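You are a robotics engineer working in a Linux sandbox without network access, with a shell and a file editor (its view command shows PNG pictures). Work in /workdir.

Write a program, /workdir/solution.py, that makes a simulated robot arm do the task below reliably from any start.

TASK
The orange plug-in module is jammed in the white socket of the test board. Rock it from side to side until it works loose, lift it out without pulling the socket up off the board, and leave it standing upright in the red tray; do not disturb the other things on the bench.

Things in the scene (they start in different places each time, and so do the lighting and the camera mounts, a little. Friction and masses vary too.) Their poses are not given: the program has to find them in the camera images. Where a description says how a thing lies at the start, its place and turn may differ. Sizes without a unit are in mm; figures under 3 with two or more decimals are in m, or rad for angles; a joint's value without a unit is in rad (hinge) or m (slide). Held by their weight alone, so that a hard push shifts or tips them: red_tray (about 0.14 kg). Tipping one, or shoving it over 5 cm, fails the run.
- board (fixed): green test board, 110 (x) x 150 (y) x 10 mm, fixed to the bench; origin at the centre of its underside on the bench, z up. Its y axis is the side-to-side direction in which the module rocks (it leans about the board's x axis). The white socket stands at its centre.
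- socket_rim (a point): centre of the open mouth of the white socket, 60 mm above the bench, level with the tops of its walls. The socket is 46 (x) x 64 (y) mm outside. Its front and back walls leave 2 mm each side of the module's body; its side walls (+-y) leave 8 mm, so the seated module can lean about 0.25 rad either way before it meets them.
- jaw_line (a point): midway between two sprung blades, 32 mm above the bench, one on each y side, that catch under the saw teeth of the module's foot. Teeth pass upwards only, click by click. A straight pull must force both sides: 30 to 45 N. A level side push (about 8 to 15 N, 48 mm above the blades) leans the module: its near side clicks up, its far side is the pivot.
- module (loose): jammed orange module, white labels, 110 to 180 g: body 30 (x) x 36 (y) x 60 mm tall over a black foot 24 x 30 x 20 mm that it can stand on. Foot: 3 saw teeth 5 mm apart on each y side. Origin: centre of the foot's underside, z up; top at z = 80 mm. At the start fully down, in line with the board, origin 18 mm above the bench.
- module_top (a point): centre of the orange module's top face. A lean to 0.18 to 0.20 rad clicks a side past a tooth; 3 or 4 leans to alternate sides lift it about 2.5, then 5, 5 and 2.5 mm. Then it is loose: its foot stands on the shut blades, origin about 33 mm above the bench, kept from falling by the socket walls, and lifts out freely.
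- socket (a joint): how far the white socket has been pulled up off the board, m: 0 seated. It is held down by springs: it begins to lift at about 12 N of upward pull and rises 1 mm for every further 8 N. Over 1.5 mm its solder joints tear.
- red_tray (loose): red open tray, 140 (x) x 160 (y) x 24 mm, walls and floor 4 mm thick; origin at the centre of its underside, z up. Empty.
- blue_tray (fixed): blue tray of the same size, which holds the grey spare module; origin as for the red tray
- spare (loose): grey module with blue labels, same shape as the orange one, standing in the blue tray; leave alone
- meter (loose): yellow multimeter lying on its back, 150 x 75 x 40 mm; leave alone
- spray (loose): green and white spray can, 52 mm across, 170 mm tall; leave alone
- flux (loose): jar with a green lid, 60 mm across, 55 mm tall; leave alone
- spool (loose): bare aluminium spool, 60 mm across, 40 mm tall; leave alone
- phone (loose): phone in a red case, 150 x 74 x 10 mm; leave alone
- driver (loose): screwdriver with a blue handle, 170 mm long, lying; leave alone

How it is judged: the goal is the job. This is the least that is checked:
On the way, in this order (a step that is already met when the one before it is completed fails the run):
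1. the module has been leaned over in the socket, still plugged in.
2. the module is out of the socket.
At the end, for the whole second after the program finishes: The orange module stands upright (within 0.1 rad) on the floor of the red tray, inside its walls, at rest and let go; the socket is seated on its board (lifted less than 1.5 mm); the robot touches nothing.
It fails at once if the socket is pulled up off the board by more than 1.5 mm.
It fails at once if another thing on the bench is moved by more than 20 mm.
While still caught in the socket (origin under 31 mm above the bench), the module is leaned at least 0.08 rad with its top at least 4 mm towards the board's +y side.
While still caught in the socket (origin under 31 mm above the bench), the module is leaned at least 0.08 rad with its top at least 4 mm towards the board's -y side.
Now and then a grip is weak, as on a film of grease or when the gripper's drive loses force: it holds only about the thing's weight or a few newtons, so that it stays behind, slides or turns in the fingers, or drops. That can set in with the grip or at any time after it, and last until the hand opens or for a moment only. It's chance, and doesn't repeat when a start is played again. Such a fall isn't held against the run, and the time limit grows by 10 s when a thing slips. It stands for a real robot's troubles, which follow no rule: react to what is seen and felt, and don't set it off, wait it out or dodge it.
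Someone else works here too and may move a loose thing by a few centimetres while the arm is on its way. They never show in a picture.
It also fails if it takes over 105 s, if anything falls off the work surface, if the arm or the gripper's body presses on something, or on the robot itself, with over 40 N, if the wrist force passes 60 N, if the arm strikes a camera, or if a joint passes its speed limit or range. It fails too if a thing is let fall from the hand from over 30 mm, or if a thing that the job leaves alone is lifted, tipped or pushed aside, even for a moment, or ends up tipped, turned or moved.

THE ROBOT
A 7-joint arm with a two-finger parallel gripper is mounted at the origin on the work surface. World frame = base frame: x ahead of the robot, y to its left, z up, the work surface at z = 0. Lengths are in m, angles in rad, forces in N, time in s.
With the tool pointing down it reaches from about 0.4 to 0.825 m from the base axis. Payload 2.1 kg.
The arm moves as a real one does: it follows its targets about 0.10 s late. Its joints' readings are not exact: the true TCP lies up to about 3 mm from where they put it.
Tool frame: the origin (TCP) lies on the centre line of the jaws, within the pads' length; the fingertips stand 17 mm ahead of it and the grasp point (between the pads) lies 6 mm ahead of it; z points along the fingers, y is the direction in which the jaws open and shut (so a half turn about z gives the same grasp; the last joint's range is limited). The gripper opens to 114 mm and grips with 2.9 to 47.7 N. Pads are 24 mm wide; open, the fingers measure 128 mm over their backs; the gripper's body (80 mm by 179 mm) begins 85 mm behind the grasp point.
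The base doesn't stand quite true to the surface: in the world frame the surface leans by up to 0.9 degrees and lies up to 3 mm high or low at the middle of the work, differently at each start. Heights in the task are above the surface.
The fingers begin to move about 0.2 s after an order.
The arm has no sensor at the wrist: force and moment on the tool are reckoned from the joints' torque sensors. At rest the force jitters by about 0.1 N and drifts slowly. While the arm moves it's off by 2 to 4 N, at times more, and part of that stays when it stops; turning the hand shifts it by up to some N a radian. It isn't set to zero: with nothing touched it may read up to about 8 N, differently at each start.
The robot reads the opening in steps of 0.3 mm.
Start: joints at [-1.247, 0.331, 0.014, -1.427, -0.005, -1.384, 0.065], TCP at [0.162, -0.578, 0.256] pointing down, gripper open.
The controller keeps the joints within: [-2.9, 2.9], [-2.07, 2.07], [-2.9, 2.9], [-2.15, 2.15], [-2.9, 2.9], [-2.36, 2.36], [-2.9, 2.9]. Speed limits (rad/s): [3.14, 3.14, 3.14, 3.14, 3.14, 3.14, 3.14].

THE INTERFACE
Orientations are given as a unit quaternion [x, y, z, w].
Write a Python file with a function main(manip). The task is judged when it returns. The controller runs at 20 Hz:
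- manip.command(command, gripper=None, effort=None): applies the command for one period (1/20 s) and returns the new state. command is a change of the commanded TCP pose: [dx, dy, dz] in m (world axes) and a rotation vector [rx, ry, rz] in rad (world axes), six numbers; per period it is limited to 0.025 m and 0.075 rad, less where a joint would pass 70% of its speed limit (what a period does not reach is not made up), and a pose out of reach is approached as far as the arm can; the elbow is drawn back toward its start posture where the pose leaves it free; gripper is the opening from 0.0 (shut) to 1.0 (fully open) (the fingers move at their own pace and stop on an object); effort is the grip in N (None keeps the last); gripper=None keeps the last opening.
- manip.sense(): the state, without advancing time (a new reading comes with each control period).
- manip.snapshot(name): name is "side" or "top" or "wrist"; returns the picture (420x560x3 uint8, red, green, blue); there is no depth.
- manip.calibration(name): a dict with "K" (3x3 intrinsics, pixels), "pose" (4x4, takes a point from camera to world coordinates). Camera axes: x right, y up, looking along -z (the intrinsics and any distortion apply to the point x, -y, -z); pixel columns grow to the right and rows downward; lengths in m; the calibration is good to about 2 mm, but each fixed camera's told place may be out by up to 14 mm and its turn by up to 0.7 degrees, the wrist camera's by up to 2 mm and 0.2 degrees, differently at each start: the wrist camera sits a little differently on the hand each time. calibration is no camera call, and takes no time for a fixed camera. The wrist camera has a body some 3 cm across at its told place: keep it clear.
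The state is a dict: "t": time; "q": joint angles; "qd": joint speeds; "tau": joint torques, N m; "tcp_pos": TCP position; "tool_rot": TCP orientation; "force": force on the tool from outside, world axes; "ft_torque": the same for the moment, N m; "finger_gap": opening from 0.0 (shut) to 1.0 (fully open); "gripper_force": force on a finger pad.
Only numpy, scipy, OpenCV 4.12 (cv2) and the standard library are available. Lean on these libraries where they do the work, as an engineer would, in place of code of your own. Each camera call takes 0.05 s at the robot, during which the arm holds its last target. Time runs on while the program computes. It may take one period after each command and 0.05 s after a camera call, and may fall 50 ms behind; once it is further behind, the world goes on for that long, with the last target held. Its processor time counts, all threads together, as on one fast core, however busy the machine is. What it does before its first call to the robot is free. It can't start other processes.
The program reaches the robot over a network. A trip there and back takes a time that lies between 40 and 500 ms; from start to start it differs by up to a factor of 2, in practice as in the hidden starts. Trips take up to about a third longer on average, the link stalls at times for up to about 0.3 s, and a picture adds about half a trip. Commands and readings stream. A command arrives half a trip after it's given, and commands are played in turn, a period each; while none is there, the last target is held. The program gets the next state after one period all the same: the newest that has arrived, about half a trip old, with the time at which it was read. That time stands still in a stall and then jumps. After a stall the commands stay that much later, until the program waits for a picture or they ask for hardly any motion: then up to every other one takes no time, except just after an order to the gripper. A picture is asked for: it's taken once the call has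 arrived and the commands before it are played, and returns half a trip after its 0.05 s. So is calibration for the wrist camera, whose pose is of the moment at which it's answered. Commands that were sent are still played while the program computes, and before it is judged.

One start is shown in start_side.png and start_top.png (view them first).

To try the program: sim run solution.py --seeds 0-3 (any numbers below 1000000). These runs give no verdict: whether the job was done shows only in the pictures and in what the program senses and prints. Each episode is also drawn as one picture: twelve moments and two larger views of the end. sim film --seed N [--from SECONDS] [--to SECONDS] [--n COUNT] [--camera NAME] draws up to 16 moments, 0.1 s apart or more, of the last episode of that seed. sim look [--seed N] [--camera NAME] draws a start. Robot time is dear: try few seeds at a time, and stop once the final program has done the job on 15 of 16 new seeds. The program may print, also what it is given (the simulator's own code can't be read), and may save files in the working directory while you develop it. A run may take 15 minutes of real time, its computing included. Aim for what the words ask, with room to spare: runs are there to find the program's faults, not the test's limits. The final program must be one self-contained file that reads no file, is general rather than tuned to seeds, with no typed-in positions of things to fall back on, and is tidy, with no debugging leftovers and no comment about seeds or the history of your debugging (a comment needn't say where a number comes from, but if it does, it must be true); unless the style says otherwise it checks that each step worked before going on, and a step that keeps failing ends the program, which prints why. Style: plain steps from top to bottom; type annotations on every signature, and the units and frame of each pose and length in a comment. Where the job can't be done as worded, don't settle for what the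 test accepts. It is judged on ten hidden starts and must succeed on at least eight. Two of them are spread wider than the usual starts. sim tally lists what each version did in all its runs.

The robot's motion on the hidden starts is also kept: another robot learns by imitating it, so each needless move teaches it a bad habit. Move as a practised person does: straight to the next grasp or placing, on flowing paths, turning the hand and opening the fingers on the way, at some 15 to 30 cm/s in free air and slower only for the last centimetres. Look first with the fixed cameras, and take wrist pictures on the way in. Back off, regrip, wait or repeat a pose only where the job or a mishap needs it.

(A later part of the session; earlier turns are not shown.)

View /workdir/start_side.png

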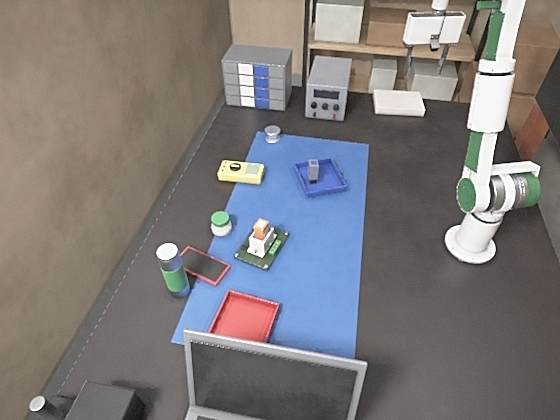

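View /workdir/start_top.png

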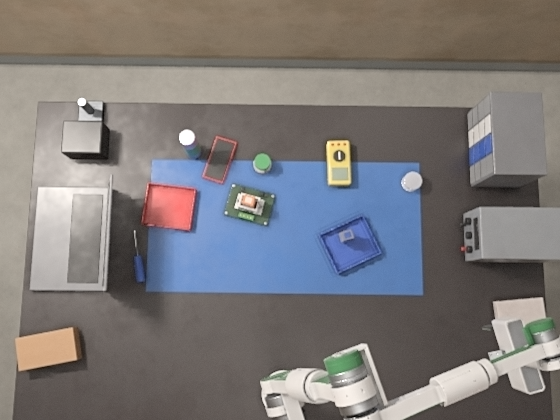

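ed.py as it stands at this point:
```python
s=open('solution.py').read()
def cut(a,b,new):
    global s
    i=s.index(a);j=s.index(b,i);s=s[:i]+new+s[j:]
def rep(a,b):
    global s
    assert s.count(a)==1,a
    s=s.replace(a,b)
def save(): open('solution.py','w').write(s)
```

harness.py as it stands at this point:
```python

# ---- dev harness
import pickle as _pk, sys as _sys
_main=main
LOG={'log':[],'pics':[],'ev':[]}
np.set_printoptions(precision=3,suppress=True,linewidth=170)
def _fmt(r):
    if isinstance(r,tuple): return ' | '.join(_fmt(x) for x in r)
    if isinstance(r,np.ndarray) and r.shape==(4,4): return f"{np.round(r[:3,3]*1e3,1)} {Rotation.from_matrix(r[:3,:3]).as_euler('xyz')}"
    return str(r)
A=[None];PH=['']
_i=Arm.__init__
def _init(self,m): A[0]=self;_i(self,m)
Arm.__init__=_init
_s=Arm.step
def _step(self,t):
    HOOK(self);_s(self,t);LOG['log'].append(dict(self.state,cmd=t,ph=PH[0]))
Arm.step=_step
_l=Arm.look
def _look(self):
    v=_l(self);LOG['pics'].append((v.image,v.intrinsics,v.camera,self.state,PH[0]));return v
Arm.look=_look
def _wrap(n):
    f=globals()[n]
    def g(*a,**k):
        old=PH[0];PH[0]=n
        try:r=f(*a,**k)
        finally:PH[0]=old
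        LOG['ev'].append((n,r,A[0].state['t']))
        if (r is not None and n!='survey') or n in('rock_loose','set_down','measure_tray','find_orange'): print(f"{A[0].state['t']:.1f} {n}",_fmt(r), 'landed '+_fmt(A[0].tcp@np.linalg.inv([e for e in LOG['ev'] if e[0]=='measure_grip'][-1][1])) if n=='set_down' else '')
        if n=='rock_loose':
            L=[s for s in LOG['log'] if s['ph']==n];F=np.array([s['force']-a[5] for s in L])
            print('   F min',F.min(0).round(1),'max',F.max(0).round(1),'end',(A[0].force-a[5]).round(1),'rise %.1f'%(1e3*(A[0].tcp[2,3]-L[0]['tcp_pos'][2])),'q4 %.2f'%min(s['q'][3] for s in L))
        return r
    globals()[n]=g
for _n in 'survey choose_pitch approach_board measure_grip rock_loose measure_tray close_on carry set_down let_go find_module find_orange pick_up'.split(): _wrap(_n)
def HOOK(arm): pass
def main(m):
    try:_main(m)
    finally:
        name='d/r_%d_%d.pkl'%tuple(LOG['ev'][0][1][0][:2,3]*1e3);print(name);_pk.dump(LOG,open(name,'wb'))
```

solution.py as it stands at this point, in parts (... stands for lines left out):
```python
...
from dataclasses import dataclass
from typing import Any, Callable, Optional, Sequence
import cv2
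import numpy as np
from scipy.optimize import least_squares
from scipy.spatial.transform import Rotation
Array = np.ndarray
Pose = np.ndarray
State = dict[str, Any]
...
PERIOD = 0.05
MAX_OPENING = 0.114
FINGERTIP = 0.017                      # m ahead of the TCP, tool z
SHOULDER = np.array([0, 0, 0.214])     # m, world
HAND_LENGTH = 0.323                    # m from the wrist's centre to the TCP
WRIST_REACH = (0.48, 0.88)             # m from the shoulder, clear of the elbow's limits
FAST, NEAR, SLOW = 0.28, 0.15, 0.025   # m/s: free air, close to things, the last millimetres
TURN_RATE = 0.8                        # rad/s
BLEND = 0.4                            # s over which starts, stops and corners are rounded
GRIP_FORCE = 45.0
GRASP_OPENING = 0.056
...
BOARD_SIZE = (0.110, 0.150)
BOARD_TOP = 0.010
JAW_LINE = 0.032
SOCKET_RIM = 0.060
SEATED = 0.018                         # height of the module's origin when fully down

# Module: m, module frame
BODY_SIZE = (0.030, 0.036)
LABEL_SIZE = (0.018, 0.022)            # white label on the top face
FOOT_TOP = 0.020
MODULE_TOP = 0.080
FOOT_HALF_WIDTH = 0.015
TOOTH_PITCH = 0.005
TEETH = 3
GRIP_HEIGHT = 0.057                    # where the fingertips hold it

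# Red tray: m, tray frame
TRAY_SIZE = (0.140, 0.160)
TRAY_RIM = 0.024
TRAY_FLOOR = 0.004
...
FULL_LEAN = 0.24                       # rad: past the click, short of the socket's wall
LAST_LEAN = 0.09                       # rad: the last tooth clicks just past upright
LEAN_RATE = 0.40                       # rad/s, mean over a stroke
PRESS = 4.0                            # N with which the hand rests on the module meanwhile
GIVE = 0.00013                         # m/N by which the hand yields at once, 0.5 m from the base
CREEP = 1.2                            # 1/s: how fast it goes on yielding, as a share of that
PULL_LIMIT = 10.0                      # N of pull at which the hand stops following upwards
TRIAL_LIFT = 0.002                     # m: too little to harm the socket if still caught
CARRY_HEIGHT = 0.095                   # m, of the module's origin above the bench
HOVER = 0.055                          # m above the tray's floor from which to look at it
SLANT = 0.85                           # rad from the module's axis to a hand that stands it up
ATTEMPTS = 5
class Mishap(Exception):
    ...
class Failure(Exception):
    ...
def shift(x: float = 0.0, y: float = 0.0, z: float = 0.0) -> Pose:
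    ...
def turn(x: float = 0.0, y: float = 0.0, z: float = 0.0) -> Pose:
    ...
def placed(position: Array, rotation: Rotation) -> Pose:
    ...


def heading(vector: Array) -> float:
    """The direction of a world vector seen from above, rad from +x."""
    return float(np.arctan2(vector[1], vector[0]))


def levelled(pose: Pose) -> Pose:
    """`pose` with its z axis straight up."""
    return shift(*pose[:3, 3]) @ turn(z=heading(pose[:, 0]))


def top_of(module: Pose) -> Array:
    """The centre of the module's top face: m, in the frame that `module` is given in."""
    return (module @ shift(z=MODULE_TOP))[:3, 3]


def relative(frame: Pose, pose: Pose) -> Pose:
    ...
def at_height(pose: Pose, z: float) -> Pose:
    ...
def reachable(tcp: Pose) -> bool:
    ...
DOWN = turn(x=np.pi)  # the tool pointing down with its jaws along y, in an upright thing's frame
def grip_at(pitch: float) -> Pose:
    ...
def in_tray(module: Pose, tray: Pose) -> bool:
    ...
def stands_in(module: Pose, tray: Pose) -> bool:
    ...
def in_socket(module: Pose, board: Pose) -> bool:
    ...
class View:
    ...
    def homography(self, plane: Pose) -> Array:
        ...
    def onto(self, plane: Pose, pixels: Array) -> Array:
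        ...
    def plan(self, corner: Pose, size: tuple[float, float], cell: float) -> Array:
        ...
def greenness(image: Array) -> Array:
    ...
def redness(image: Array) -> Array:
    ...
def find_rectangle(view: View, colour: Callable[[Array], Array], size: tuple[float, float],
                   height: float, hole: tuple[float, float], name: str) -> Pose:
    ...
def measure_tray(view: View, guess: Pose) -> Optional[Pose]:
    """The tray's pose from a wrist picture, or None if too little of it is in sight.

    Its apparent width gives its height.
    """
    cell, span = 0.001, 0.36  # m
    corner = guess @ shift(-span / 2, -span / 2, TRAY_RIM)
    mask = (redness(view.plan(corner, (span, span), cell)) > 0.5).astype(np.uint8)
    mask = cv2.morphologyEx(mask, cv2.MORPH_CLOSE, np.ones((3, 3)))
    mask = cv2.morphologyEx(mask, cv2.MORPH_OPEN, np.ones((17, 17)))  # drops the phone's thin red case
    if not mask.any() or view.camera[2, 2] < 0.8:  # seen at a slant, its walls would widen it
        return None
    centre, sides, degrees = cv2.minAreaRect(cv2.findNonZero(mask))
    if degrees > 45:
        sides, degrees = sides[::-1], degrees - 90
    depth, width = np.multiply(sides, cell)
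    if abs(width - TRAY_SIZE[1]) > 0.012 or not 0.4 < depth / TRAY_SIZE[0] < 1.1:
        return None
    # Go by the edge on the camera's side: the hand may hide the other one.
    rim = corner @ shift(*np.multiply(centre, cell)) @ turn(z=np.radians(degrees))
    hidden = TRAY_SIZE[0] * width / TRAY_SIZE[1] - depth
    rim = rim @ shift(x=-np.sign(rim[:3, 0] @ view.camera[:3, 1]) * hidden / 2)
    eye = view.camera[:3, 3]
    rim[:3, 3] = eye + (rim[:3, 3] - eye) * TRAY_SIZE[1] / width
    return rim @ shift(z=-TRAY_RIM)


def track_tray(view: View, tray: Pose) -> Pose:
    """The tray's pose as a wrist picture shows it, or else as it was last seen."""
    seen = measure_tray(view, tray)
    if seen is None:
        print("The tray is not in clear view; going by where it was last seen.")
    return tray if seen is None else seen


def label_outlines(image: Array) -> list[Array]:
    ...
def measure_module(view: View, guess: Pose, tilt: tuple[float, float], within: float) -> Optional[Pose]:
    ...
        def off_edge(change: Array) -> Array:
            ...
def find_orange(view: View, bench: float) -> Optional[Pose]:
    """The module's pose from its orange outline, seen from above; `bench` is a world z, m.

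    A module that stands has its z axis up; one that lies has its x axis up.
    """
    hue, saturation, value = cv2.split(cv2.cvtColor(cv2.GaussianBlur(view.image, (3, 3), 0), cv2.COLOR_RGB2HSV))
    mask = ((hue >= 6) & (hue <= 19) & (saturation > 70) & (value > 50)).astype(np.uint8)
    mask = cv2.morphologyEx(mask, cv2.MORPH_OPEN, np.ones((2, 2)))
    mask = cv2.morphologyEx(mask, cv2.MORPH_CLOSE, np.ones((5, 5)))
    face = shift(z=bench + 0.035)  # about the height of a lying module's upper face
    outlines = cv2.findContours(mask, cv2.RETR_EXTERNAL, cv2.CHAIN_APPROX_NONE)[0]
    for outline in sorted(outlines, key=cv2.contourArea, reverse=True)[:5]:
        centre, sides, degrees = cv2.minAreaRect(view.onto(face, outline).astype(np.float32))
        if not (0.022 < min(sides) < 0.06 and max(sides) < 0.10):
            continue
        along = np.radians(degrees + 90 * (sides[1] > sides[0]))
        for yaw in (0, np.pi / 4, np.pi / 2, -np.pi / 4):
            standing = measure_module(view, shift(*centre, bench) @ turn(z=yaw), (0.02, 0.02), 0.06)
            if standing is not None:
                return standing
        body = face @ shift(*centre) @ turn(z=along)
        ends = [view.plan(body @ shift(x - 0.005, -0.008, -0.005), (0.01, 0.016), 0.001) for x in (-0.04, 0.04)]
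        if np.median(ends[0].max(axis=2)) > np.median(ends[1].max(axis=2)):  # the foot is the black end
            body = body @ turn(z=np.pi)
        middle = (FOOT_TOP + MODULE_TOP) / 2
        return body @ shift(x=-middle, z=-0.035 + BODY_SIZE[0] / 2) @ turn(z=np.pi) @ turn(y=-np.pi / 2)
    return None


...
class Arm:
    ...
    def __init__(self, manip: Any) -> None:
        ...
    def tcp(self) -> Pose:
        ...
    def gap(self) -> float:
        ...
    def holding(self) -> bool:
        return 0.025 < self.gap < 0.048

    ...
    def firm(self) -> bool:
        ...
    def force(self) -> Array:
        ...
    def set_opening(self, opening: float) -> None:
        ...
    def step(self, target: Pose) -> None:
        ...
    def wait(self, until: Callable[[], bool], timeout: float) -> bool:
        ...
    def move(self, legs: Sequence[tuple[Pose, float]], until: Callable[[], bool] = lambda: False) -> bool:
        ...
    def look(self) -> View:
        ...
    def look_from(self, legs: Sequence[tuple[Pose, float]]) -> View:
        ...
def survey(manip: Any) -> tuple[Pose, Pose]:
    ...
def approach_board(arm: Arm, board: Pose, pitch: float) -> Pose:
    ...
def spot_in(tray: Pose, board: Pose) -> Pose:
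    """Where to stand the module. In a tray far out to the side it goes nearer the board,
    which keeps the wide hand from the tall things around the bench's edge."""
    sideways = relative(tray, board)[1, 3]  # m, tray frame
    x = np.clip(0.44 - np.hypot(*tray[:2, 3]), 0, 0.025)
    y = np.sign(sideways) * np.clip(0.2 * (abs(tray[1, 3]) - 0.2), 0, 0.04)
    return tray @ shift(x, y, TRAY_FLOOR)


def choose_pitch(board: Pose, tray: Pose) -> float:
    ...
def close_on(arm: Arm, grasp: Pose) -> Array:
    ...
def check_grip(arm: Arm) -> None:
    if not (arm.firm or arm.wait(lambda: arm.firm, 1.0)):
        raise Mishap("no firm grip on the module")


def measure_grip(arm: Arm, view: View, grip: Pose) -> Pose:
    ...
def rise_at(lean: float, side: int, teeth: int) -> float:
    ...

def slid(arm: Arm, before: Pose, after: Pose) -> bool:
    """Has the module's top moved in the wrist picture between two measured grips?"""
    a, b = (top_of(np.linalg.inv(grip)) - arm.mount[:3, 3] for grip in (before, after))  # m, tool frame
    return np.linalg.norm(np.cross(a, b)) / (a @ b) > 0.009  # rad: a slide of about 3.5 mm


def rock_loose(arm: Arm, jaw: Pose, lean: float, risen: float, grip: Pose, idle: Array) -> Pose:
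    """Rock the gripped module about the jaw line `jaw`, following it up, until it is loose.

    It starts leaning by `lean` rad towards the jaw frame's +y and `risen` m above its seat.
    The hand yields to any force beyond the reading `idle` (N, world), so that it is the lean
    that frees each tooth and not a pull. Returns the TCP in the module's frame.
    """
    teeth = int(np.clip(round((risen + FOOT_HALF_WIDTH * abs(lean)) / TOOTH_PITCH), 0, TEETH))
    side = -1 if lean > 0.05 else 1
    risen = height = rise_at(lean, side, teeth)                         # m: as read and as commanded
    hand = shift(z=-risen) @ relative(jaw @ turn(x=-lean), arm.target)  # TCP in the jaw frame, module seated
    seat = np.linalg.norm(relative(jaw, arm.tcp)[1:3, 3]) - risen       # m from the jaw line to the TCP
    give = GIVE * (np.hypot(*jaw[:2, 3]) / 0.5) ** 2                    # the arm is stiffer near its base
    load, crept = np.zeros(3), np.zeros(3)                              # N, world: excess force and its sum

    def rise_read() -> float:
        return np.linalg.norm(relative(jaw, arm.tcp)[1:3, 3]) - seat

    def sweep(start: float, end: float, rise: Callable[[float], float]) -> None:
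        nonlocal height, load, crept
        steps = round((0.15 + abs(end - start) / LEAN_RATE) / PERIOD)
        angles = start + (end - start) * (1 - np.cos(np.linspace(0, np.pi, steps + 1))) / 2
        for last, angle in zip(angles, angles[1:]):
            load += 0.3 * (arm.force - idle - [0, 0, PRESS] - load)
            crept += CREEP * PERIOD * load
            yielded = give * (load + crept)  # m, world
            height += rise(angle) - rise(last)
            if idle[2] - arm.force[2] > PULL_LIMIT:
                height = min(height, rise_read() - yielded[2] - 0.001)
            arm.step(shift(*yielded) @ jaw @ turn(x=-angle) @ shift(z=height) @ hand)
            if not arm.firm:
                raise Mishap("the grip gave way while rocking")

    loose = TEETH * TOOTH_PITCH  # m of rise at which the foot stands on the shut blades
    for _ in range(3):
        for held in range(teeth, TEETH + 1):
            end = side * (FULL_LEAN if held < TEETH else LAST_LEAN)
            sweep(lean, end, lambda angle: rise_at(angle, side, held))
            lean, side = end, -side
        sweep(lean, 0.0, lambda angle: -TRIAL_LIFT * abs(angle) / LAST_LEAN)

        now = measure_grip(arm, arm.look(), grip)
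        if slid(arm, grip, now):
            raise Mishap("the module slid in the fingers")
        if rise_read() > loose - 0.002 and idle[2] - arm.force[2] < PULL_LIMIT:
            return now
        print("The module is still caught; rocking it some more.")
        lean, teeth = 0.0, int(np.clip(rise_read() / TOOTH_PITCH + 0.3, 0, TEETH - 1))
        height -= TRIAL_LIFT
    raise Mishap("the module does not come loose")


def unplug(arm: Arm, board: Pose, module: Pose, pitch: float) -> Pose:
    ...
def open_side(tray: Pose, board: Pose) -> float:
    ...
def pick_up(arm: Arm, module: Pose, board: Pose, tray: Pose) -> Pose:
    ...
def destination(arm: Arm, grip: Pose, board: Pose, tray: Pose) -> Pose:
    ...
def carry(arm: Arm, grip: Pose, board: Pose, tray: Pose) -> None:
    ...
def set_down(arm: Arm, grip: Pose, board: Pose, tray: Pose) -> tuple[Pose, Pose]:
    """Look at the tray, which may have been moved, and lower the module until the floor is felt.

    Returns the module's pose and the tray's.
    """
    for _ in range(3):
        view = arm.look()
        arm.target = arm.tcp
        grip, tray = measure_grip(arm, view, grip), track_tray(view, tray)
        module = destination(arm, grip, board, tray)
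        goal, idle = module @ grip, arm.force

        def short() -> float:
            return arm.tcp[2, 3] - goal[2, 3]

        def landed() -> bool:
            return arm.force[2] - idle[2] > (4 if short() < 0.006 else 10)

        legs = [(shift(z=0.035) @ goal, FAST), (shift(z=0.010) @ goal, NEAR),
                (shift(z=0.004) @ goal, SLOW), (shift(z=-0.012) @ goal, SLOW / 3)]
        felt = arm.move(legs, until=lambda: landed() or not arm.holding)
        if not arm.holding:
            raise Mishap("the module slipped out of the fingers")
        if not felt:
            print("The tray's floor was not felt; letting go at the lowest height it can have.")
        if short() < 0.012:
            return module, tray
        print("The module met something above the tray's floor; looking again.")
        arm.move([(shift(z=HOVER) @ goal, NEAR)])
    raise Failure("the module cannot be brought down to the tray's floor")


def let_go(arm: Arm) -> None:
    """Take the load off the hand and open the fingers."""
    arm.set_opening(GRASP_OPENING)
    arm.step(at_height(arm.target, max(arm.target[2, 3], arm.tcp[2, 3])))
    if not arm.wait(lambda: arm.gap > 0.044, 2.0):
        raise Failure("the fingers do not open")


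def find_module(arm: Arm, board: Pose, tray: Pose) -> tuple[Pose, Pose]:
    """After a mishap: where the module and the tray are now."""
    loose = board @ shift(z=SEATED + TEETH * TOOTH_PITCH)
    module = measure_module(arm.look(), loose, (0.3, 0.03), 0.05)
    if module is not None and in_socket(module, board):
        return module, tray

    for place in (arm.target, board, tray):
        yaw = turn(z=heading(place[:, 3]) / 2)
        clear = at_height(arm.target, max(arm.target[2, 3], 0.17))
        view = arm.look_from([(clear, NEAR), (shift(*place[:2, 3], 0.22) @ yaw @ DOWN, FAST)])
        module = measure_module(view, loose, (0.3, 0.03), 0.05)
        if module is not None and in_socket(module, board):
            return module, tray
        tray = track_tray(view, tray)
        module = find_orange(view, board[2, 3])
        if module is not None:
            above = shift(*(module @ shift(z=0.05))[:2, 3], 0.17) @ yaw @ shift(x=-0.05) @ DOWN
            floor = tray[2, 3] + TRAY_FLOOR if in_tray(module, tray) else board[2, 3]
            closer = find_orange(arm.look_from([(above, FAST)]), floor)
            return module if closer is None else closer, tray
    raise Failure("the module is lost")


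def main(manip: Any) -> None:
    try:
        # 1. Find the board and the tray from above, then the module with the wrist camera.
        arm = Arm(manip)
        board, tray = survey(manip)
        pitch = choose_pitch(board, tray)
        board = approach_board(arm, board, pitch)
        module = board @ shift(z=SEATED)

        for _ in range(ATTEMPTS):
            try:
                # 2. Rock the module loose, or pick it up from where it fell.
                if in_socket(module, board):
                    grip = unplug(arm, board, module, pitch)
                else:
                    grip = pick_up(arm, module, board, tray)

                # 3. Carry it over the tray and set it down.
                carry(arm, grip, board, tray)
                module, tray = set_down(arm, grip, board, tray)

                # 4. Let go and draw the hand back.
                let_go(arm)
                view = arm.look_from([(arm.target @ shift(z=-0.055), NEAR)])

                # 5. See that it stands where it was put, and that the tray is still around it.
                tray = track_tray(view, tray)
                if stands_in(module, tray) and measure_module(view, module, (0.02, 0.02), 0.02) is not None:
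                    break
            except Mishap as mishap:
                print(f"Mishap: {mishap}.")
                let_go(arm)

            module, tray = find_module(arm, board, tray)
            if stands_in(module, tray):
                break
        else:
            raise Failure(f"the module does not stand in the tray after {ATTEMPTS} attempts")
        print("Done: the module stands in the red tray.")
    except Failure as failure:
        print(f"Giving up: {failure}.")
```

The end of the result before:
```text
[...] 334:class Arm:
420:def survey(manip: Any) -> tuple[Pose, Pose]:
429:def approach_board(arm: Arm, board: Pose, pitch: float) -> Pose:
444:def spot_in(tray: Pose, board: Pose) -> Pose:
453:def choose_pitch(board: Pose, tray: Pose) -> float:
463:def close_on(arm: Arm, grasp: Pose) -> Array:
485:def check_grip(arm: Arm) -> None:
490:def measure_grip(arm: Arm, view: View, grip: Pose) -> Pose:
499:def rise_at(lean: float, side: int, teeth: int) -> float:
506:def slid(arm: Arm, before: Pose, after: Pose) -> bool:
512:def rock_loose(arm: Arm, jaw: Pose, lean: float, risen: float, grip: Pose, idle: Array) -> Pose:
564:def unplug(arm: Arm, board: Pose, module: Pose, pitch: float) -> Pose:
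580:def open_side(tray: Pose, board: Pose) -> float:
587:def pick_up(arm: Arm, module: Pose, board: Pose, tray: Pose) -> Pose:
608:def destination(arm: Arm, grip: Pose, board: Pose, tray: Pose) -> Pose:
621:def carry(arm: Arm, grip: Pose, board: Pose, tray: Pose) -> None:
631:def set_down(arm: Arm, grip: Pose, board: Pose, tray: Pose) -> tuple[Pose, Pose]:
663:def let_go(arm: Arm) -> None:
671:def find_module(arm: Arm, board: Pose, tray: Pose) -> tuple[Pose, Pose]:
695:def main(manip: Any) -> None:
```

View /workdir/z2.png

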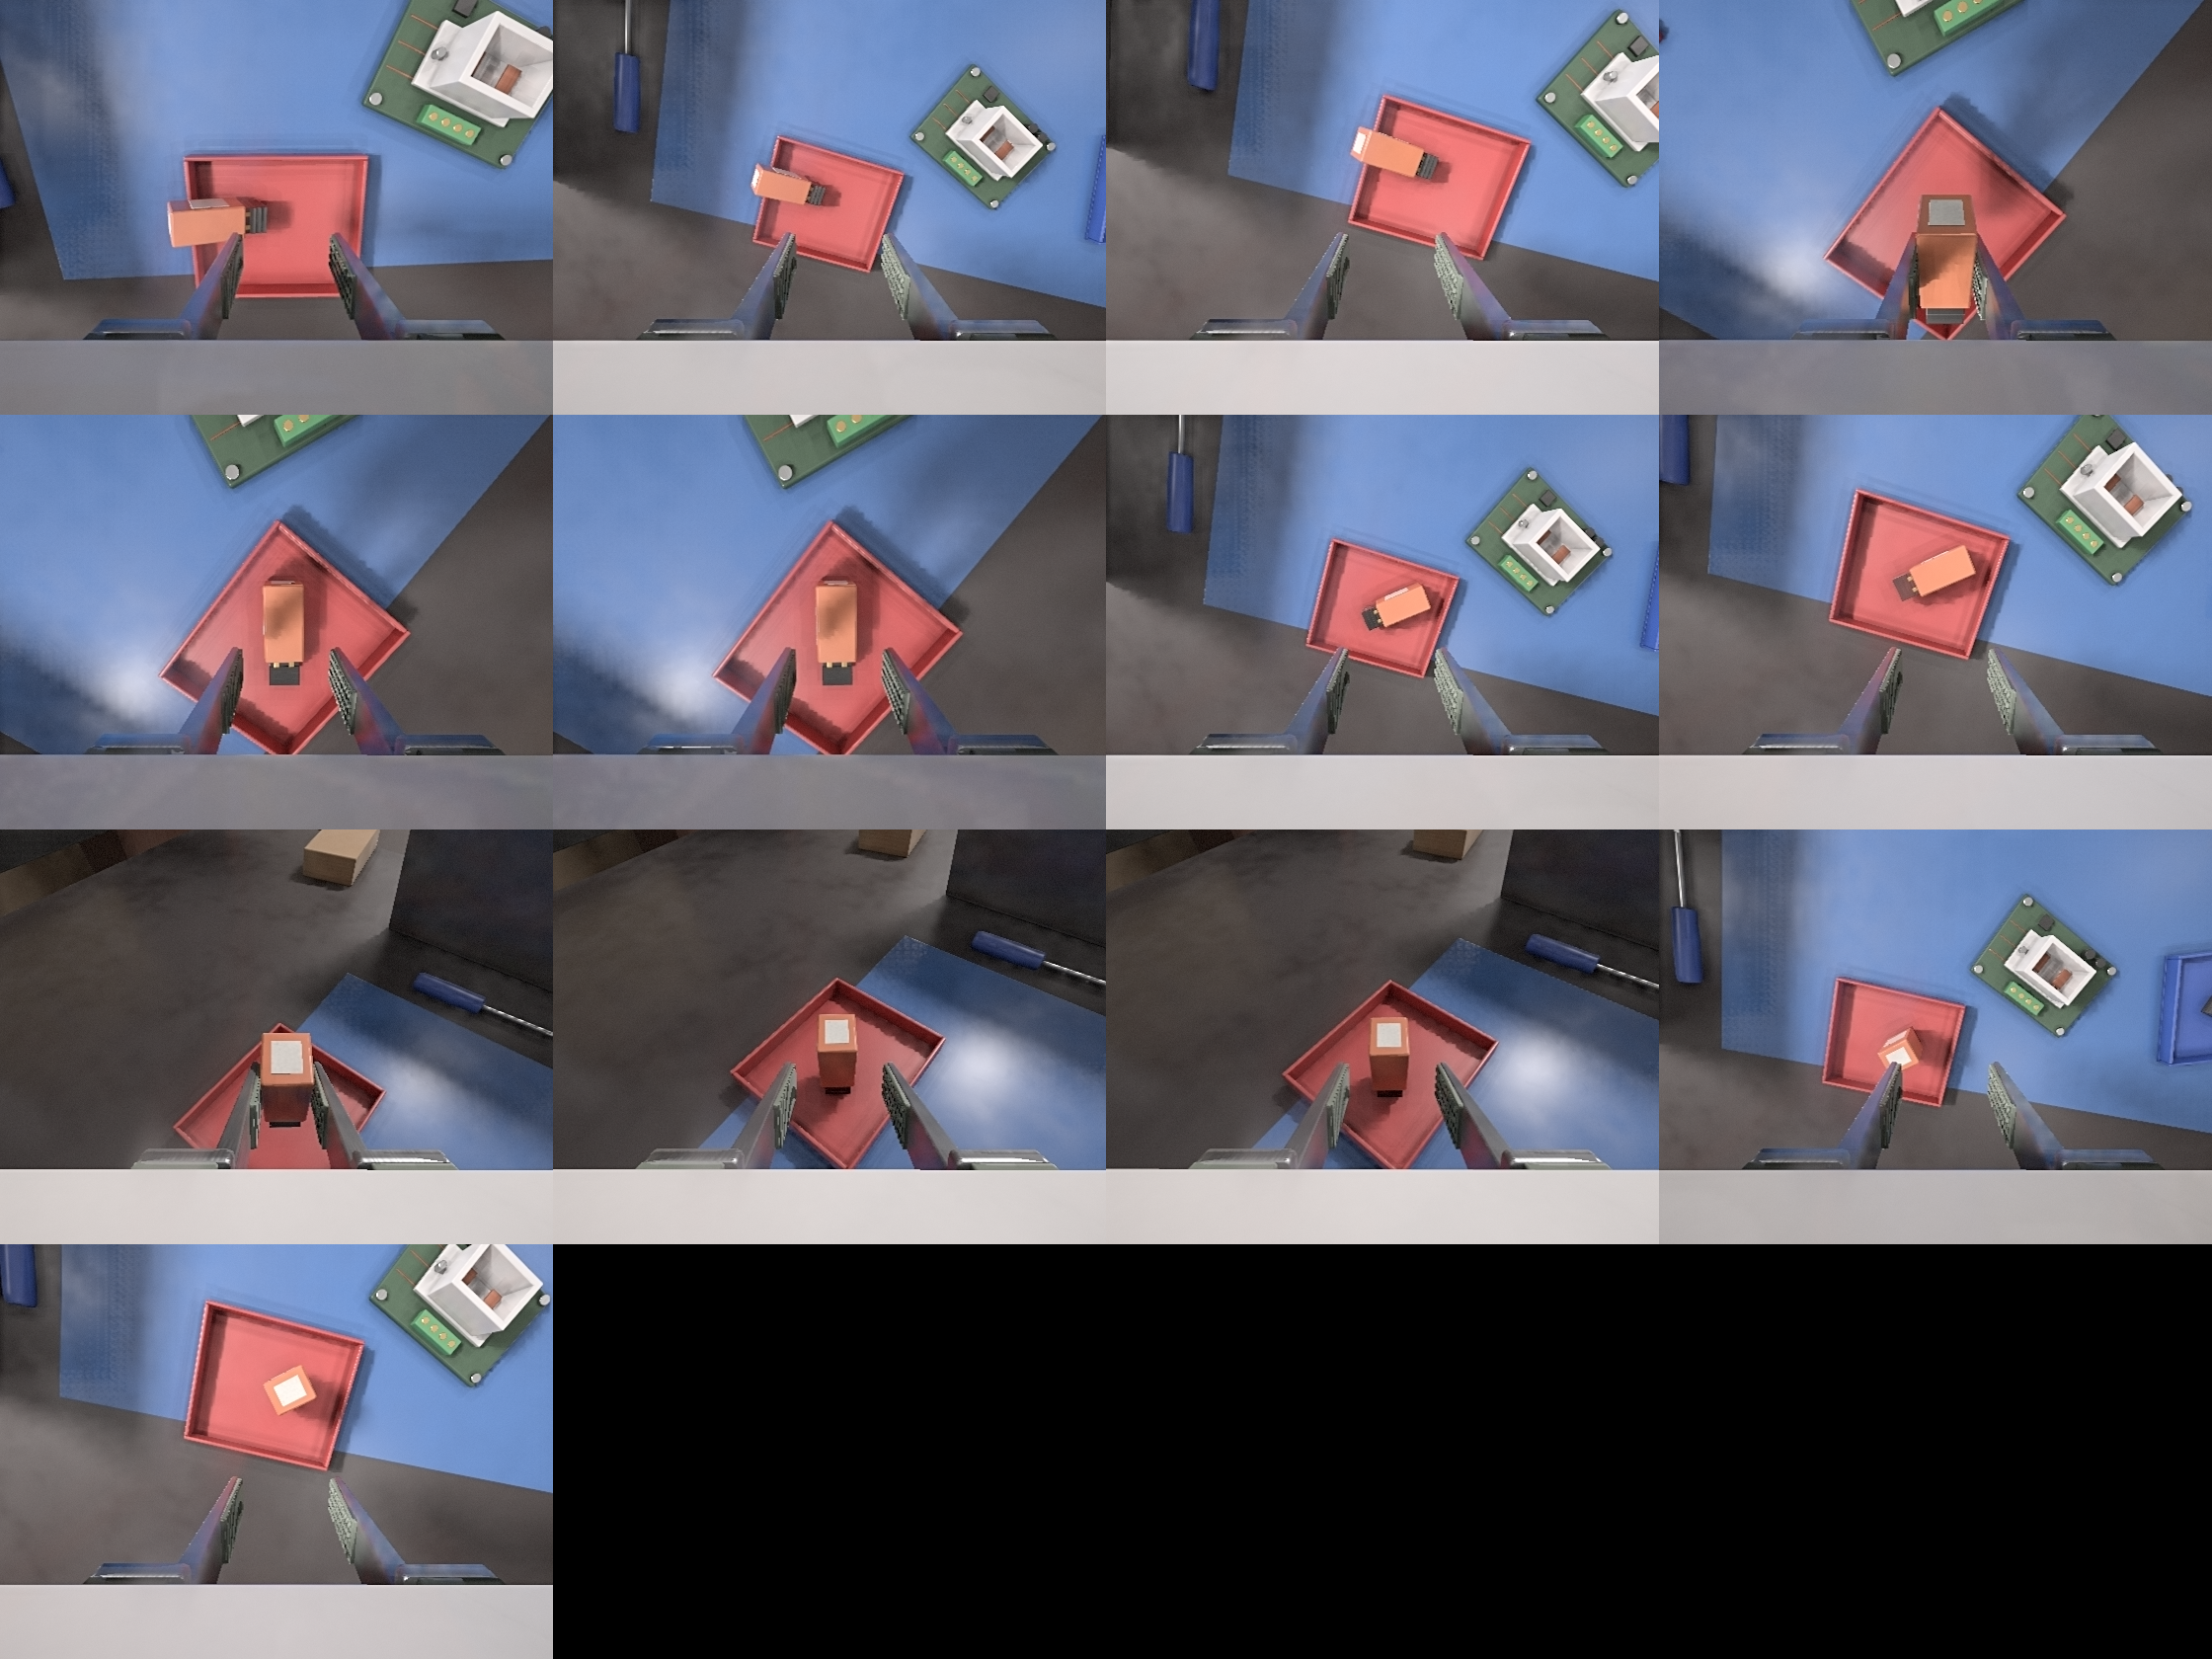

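```bash
cd /workdir; python3 - <<'E'
from ed import *
cut("def levelled","def top_of","")
rep("    depth, width = np.multiply(sides, cell)\n","    depth, width = np.add(sides, 1) * cell\n")
rep('''    return tray if seen is None else seen
''','''        return tray
    near = np.linalg.norm(view.camera[:3, 3] - seen[:3, 3]) < 0.33  # from further off its height is a poor guess
    return seen if near else at_height(seen, tray[2, 3])
''')
rep('''        for yaw in (0, np.pi / 4, np.pi / 2, -np.pi / 4):
            standing = measure_module(view, shift(*centre, bench) @ turn(z=yaw), (0.02, 0.02), 0.06)
            if standing is not None:
                return standing
''','''        if max(sides) < 0.057:  # too short for a module on its side
            for yaw in (0, np.pi / 4, np.pi / 2, -np.pi / 4):
                standing = measure_module(view, shift(*centre, bench) @ turn(z=yaw), (0.02, 0.02), 0.025)
                if standing is not None:
                    return standing
''')
rep("0.025 < self.gap < 0.048","0.025 < self.gap < 0.040")
rep("arm.wait(lambda: arm.firm, 1.0)","arm.wait(lambda: arm.firm, 0.6)")
cut("def slid(","def rock_loose",'''def slide_between(arm: Arm, before: Pose, after: Pose) -> float:
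    """How far (m) the module has slid towards the fingertips between two measured grips.

    It goes by the label's bearing from the wrist camera, which is far surer than its distance.
    """
    a, b = (top_of(np.linalg.inv(grip)) - arm.mount[:3, 3] for grip in (before, after))  # m, tool frame
    return b[2] * a[0] / b[0] - a[2]


''')
rep('''        if slid(arm, grip, now):
''','''        slide = slide_between(arm, grip, now)
        if abs(slide) > 0.0035:
''')
rep("        if rise_read() > loose - 0.002 and","        risen = rise_read() - slide\n        if risen > loose - 0.002 and")
rep("np.clip(rise_read() / TOOTH_PITCH + 0.3","np.clip(risen / TOOTH_PITCH + 0.3")
rep("(shift(z=-0.012) @ goal, SLOW / 3)","(shift(z=-0.015) @ goal, SLOW / 3)")
cut("def find_module","def main",'''def seen_standing(view: View, module: Pose) -> bool:
    """Is the top label where it would be for the upright pose `module`, either way round?"""
    return any(measure_module(view, module @ turn(z=yaw), (0.02, 0.02), 0.02) is not None for yaw in (0, np.pi / 2))


def look_down_on(arm: Arm, place: Pose) -> View:
    """A picture with the wrist camera straight above `place`."""
    lookout = shift(*place[:2, 3], 0.18) @ turn(z=heading(place[:, 3]) / 2) @ shift(x=-0.05) @ DOWN
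    return arm.look_from([(at_height(arm.target, max(arm.target[2, 3], 0.16)), NEAR), (lookout, FAST)])


def find_in_socket(view: View, board: Pose) -> Optional[Pose]:
    module = measure_module(view, board @ shift(z=SEATED + TEETH * TOOTH_PITCH), (0.3, 0.03), 0.05)
    return module if module is not None and in_socket(module, board) else None


def find_module(arm: Arm, board: Pose, tray: Pose) -> tuple[Pose, Pose]:
    """After a mishap: the module's pose and the tray's."""
    if np.linalg.norm(relative(board, arm.target)[:2, 3]) < 0.10:
        module = find_in_socket(arm.look(), board)
        if module is not None:
            return module, tray

    for place in (arm.target, board, tray):
        for _ in range(3):
            view = look_down_on(arm, place)
            module = find_in_socket(view, board)
            if module is not None:
                return module, tray
            if np.linalg.norm(relative(tray, place)[:2, 3]) < 0.12:
                tray = track_tray(view, tray)
            floor = tray[2, 3] + TRAY_FLOOR if in_tray(place, tray) else board[2, 3]  # m, world z
            module = find_orange(view, floor)
            if module is None:
                break
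            place = shift(*(module @ shift(z=BODY_MIDDLE))[:3, 3])
            if np.linalg.norm(place[:2, 3] - view.camera[:2, 3]) < 0.045:  # seen from nearly straight above
                return module, tray
    raise Failure("the module is lost")


''')
rep("        middle = (FOOT_TOP + MODULE_TOP) / 2\n","")
rep("shift(x=-middle,","shift(x=-BODY_MIDDLE,")
rep("FOOT_TOP = 0.020\n","BODY_MIDDLE = 0.050\n")
rep("measure_module(view, module, (0.02, 0.02), 0.02) is not None:","seen_standing(view, module):")
rep("        module = board @ shift(z=SEATED)\n\n","        module, tray = board @ shift(z=SEATED), at_height(tray, board[2, 3])\n\n")
save()
E
sed -i 's/^np.set_printoptions(precision=3/import warnings;warnings.simplefilter("ignore")\n&/' harness.py
cat solution.py harness.py > dev.py; sim run dev.py --seeds 20-29 | grep -v -E "close_on|measure_grip|choose_pitch|drawn|rock_loose"
```

```text
seed 20: ran (17.5 s, 0.22 s of it while the program computed)
  peaks (forces smoothed over 0.04 s; joint_speed as a share of its limit): {'wrist_N': 10.62, 'joint_speed': 0.33}; upsets: ['red_tray was moved 26 mm at 1.7 s']
  printed:
    3.3 approach_board [ 506.4 -107.8    6.3] [0.    0.    0.039] 
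       F min [-4.4 -1.1 -8.6] max [ 0.8  6.8 10.3] end [-0.1  2.6 -2.3] rise 14.8 q4 -1.93
    12.6 measure_tray [ 465.7 -365.9    6.5] [ 0.    0.   -0.12] 
    14.4 set_down [ 469.7 -332.9   10.5] [ 0.    0.   -0.12] | [ 465.7 -365.9    6.5] [ 0.    0.   -0.12] landed [ 469.6 -333.2    9.4] [-0.     0.001 -0.121]
    16.1 measure_tray [ 463.1 -366.1    6.5] [ 0.    0.   -0.12] 
    Done: the module stands in the red tray.
    d/r_500_-125.pkl
seed 21: stopped at 16.99 s: the arm or the gripper's body pressed on something with over 40 N (arm wrist1 on table_c0) (16.99 s, 0.17 s of it while the program computed)
  peaks (forces smoothed over 0.04 s; joint_speed as a share of its limit): {'wrist_N': 9.2, 'joint_speed': 0.4}
  printed:
    4.4 approach_board [669.4  56.6   2.6] [ 0.     0.    -0.409] 
       F min [-3.6 -1.7 -8.5] max [2.6 7.  8.1] end [-0.2 -0.3 -2.1] rise 16.2 q4 -1.55
    16.1 measure_tray None 
    The tray is not in clear view; going by where it was last seen.
    d/r_685_79.pkl
seed 22: ran (18.16 s, 0.07 s of it while the program computed)
  peaks (forces smoothed over 0.04 s; joint_speed as a share of its limit): {'wrist_N': 20.96, 'joint_speed': 0.32}
  printed:
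    4.2 approach_board [608.7  60.3   0.1] [0.    0.    0.146] 
       F min [-7.  -3.1 -6.5] max [ 0.5  7.9 12.5] end [ 0.8 -2.5 -3.1] rise 15.3 q4 -1.65
    13.9 measure_tray [459.8 330.2  -6.9] [ 0.     0.    -0.251] 
    14.9 set_down [453.3 305.   -2.9] [ 0.     0.    -0.251] | [459.8 330.2  -6.9] [ 0.     0.    -0.251] landed [453.1 304.1   2.9] [-0.002  0.001 -0.251]
    16.8 measure_tray [459.3 330.5  -3.5] [ 0.     0.    -0.251] 
    Done: the module stands in the red tray.
    d/r_605_64.pkl
seed 23: ran (18.59 s, 0.12 s of it while the program computed)
  peaks (forces smoothed over 0.04 s; joint_speed as a share of its limit): {'wrist_N': 10.48, 'joint_speed': 0.31}; upsets: ['red_tray was moved 27 mm at 4.0 s']
  printed:
    4.3 approach_board [516.5 132.6   4.6] [ 0.     0.    -0.383] 
       F min [-4.5 -4.7 -6.4] max [2.4 4.3 8.5] end [ 0.6 -2.5 -2.7] rise 15.2 q4 -1.93
    13.9 measure_tray [620.6 339.1   1.6] [ 0.     0.    -0.082] 
    15.3 set_down [618.3 311.4   5.6] [ 0.     0.    -0.082] | [620.6 339.1   1.6] [ 0.     0.    -0.082] landed [619.2 311.8   8.8] [ 0.001 -0.001 -0.082]
    17.2 measure_tray [618.1 339.5  -0.1] [ 0.     0.    -0.082] 
    Done: the module stands in the red tray.
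    d/r_520_130.pkl
seed 24: stopped at 16.45 s: the arm or the gripper's body pressed on something with over 40 N (gripper body/arm wrist3 on socket_c2) (16.45 s, 0.19 s of it while the program computed)
  peaks (forces smoothed over 0.04 s; joint_speed as a share of its limit): {'wrist_N': 36.42, 'joint_speed': 0.66}; upsets: ['red_tray was moved 35 mm at 2.0 s']
  printed:
    3.5 approach_board [540.9 -71.3   0.1] [0.    0.    0.016] 
       F min [-6.4 -4.2 -8.8] max [ 1.9  4.8 12.8] end [ 0.4 -3.  -2.7] rise 15.0 q4 -1.84
    15.4 measure_tray None 
    The tray is not in clear view; going by where it was last seen.
    d/r_525_-50.pkl
seed 25: ran (17.92 s, 0.17 s of it while the program computed)
  peaks (forces smoothed over 0.04 s; joint_speed as a share of its limit): {'wrist_N': 13.22, 'joint_speed': 0.33}
  printed:
    3.3 approach_board [ 467.9 -125.2    3.6] [ 0.     0.    -0.121] 
       F min [-6.5 -3.4 -8.7] max [ 1.2  5.1 13.1] end [-1.1 -1.9 -3.4] rise 15.5 q4 -1.99
    12.8 measure_tray [ 559.1 -390.7    5.8] [0.    0.    0.263] 
    14.7 set_down [ 549.2 -353.9    9.8] [0.    0.    0.263] | [ 559.1 -390.7    5.8] [0.    0.    0.263] landed [ 548.7 -354.2    7.4] [0.001 0.001 0.261]
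    16.5 measure_tray [ 557.5 -390.6    5.8] [0.    0.    0.263] 
    Done: the module stands in the red tray.
    d/r_454_-130.pkl
seed 26: ran (17.77 s, 0.07 s of it while the program computed)
  peaks (forces smoothed over 0.04 s; joint_speed as a share of its limit): {'wrist_N': 13.23, 'joint_speed': 0.45}
  printed:
    3.9 approach_board [530.3  70.8   0.4] [0.    0.    0.218] 
       F min [-6.4 -4.3 -7.3] max [ 1.1  7.6 12.6] end [-1.7  0.1 -2.5] rise 15.2 q4 -1.86
    13.3 measure_tray [417.9 293.4  -3.7] [ 0.     0.    -0.091] 
    14.7 set_down [416.2 274.8   0.3] [ 0.     0.    -0.091] | [417.9 293.4  -3.7] [ 0.     0.    -0.091] landed [416.1 274.3   1.8] [-0.001  0.001 -0.091]
    16.4 measure_tray [418.4 293.2  -2. ] [ 0.     0.    -0.091] 
    Done: the module stands in the red tray.
    d/r_510_79.pkl
seed 27: ran (20.16 s, 0.17 s of it while the program computed)
  peaks (forces smoothed over 0.04 s; joint_speed as a share of its limit): {'wrist_N': 15.44, 'joint_speed': 0.3}; upsets: ['red_tray was moved 32 mm at 13.5 s']
  printed:
    3.9 approach_board [ 642.2 -144.2    3.6] [ 0.     0.    -0.168] 
       F min [ -4.7  -3.1 -10.2] max [ 2.   8.1 12.9] end [-1.3 -0.4 -3.3] rise 15.9 q4 -1.50
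    14.7 measure_tray [533.7 412.3   6.9] [ 0.     0.    -0.191] 
    16.6 set_down [526.1 373.   10.9] [ 0.     0.    -0.191] | [533.7 412.3   6.9] [ 0.     0.    -0.191] landed [525.4 374.    9.2] [-0.     0.001 -0.188]
    18.7 measure_tray [528.4 414.1   8.6] [ 0.     0.    -0.191] 
    Done: the module stands in the red tray.
    d/r_650_-150.pkl
seed 28: ran (18.67 s, 0.05 s of it while the program computed)
  peaks (forces smoothed over 0.04 s; joint_speed as a share of its limit): {'wrist_N': 10.33, 'joint_speed': 0.28}
  printed:
    4.0 approach_board [587.9  50.4   3.4] [ 0.     0.    -0.463] 
       F min [-4.4 -2.7 -5.2] max [0.1 5.4 7.5] end [-1.1 -2.9 -2.5] rise 14.9 q4 -1.78
    13.4 measure_tray [586.8 409.    7.9] [0.   0.   0.19] 
    15.5 set_down [594.3 369.7  11.9] [0.   0.   0.19] | [586.8 409.    7.9] [0.   0.   0.19] landed [594.2 369.9   7.5] [ 0.001 -0.     0.189]
    17.3 measure_tray [585.  409.9   6.3] [0.   0.   0.19] 
    Done: the module stands in the red tray.
    d/r_580_69.pkl
seed 29: ran (18.24 s)
  peaks (forces smoothed over 0.04 s; joint_speed as a share of its limit): {'wrist_N': 16.45, 'joint_speed': 0.27}
  printed:
    4.2 approach_board [555.4 106.8   1.5] [ 0.     0.    -0.226] 
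       F min [-5.8 -3.4 -4.6] max [ 0.3  8.3 11.9] end [ 0.3 -1.9 -1.3] rise 16.3 q4 -1.82
    13.7 measure_tray [388.4 295.2  -3.3] [0.    0.    0.072] 
    15.0 set_down [389.7 276.2   0.7] [0.    0.    0.072] | [388.4 295.2  -3.3] [0.    0.    0.072] landed [389.5 276.1   2.6] [-0.001  0.001  0.071]
    16.8 measure_tray [385.8 296.9  -1.6] [0.    0.    0.072] 
    Done: the module stands in the red tray.
    d/r_545_109.pkl
10 run
```

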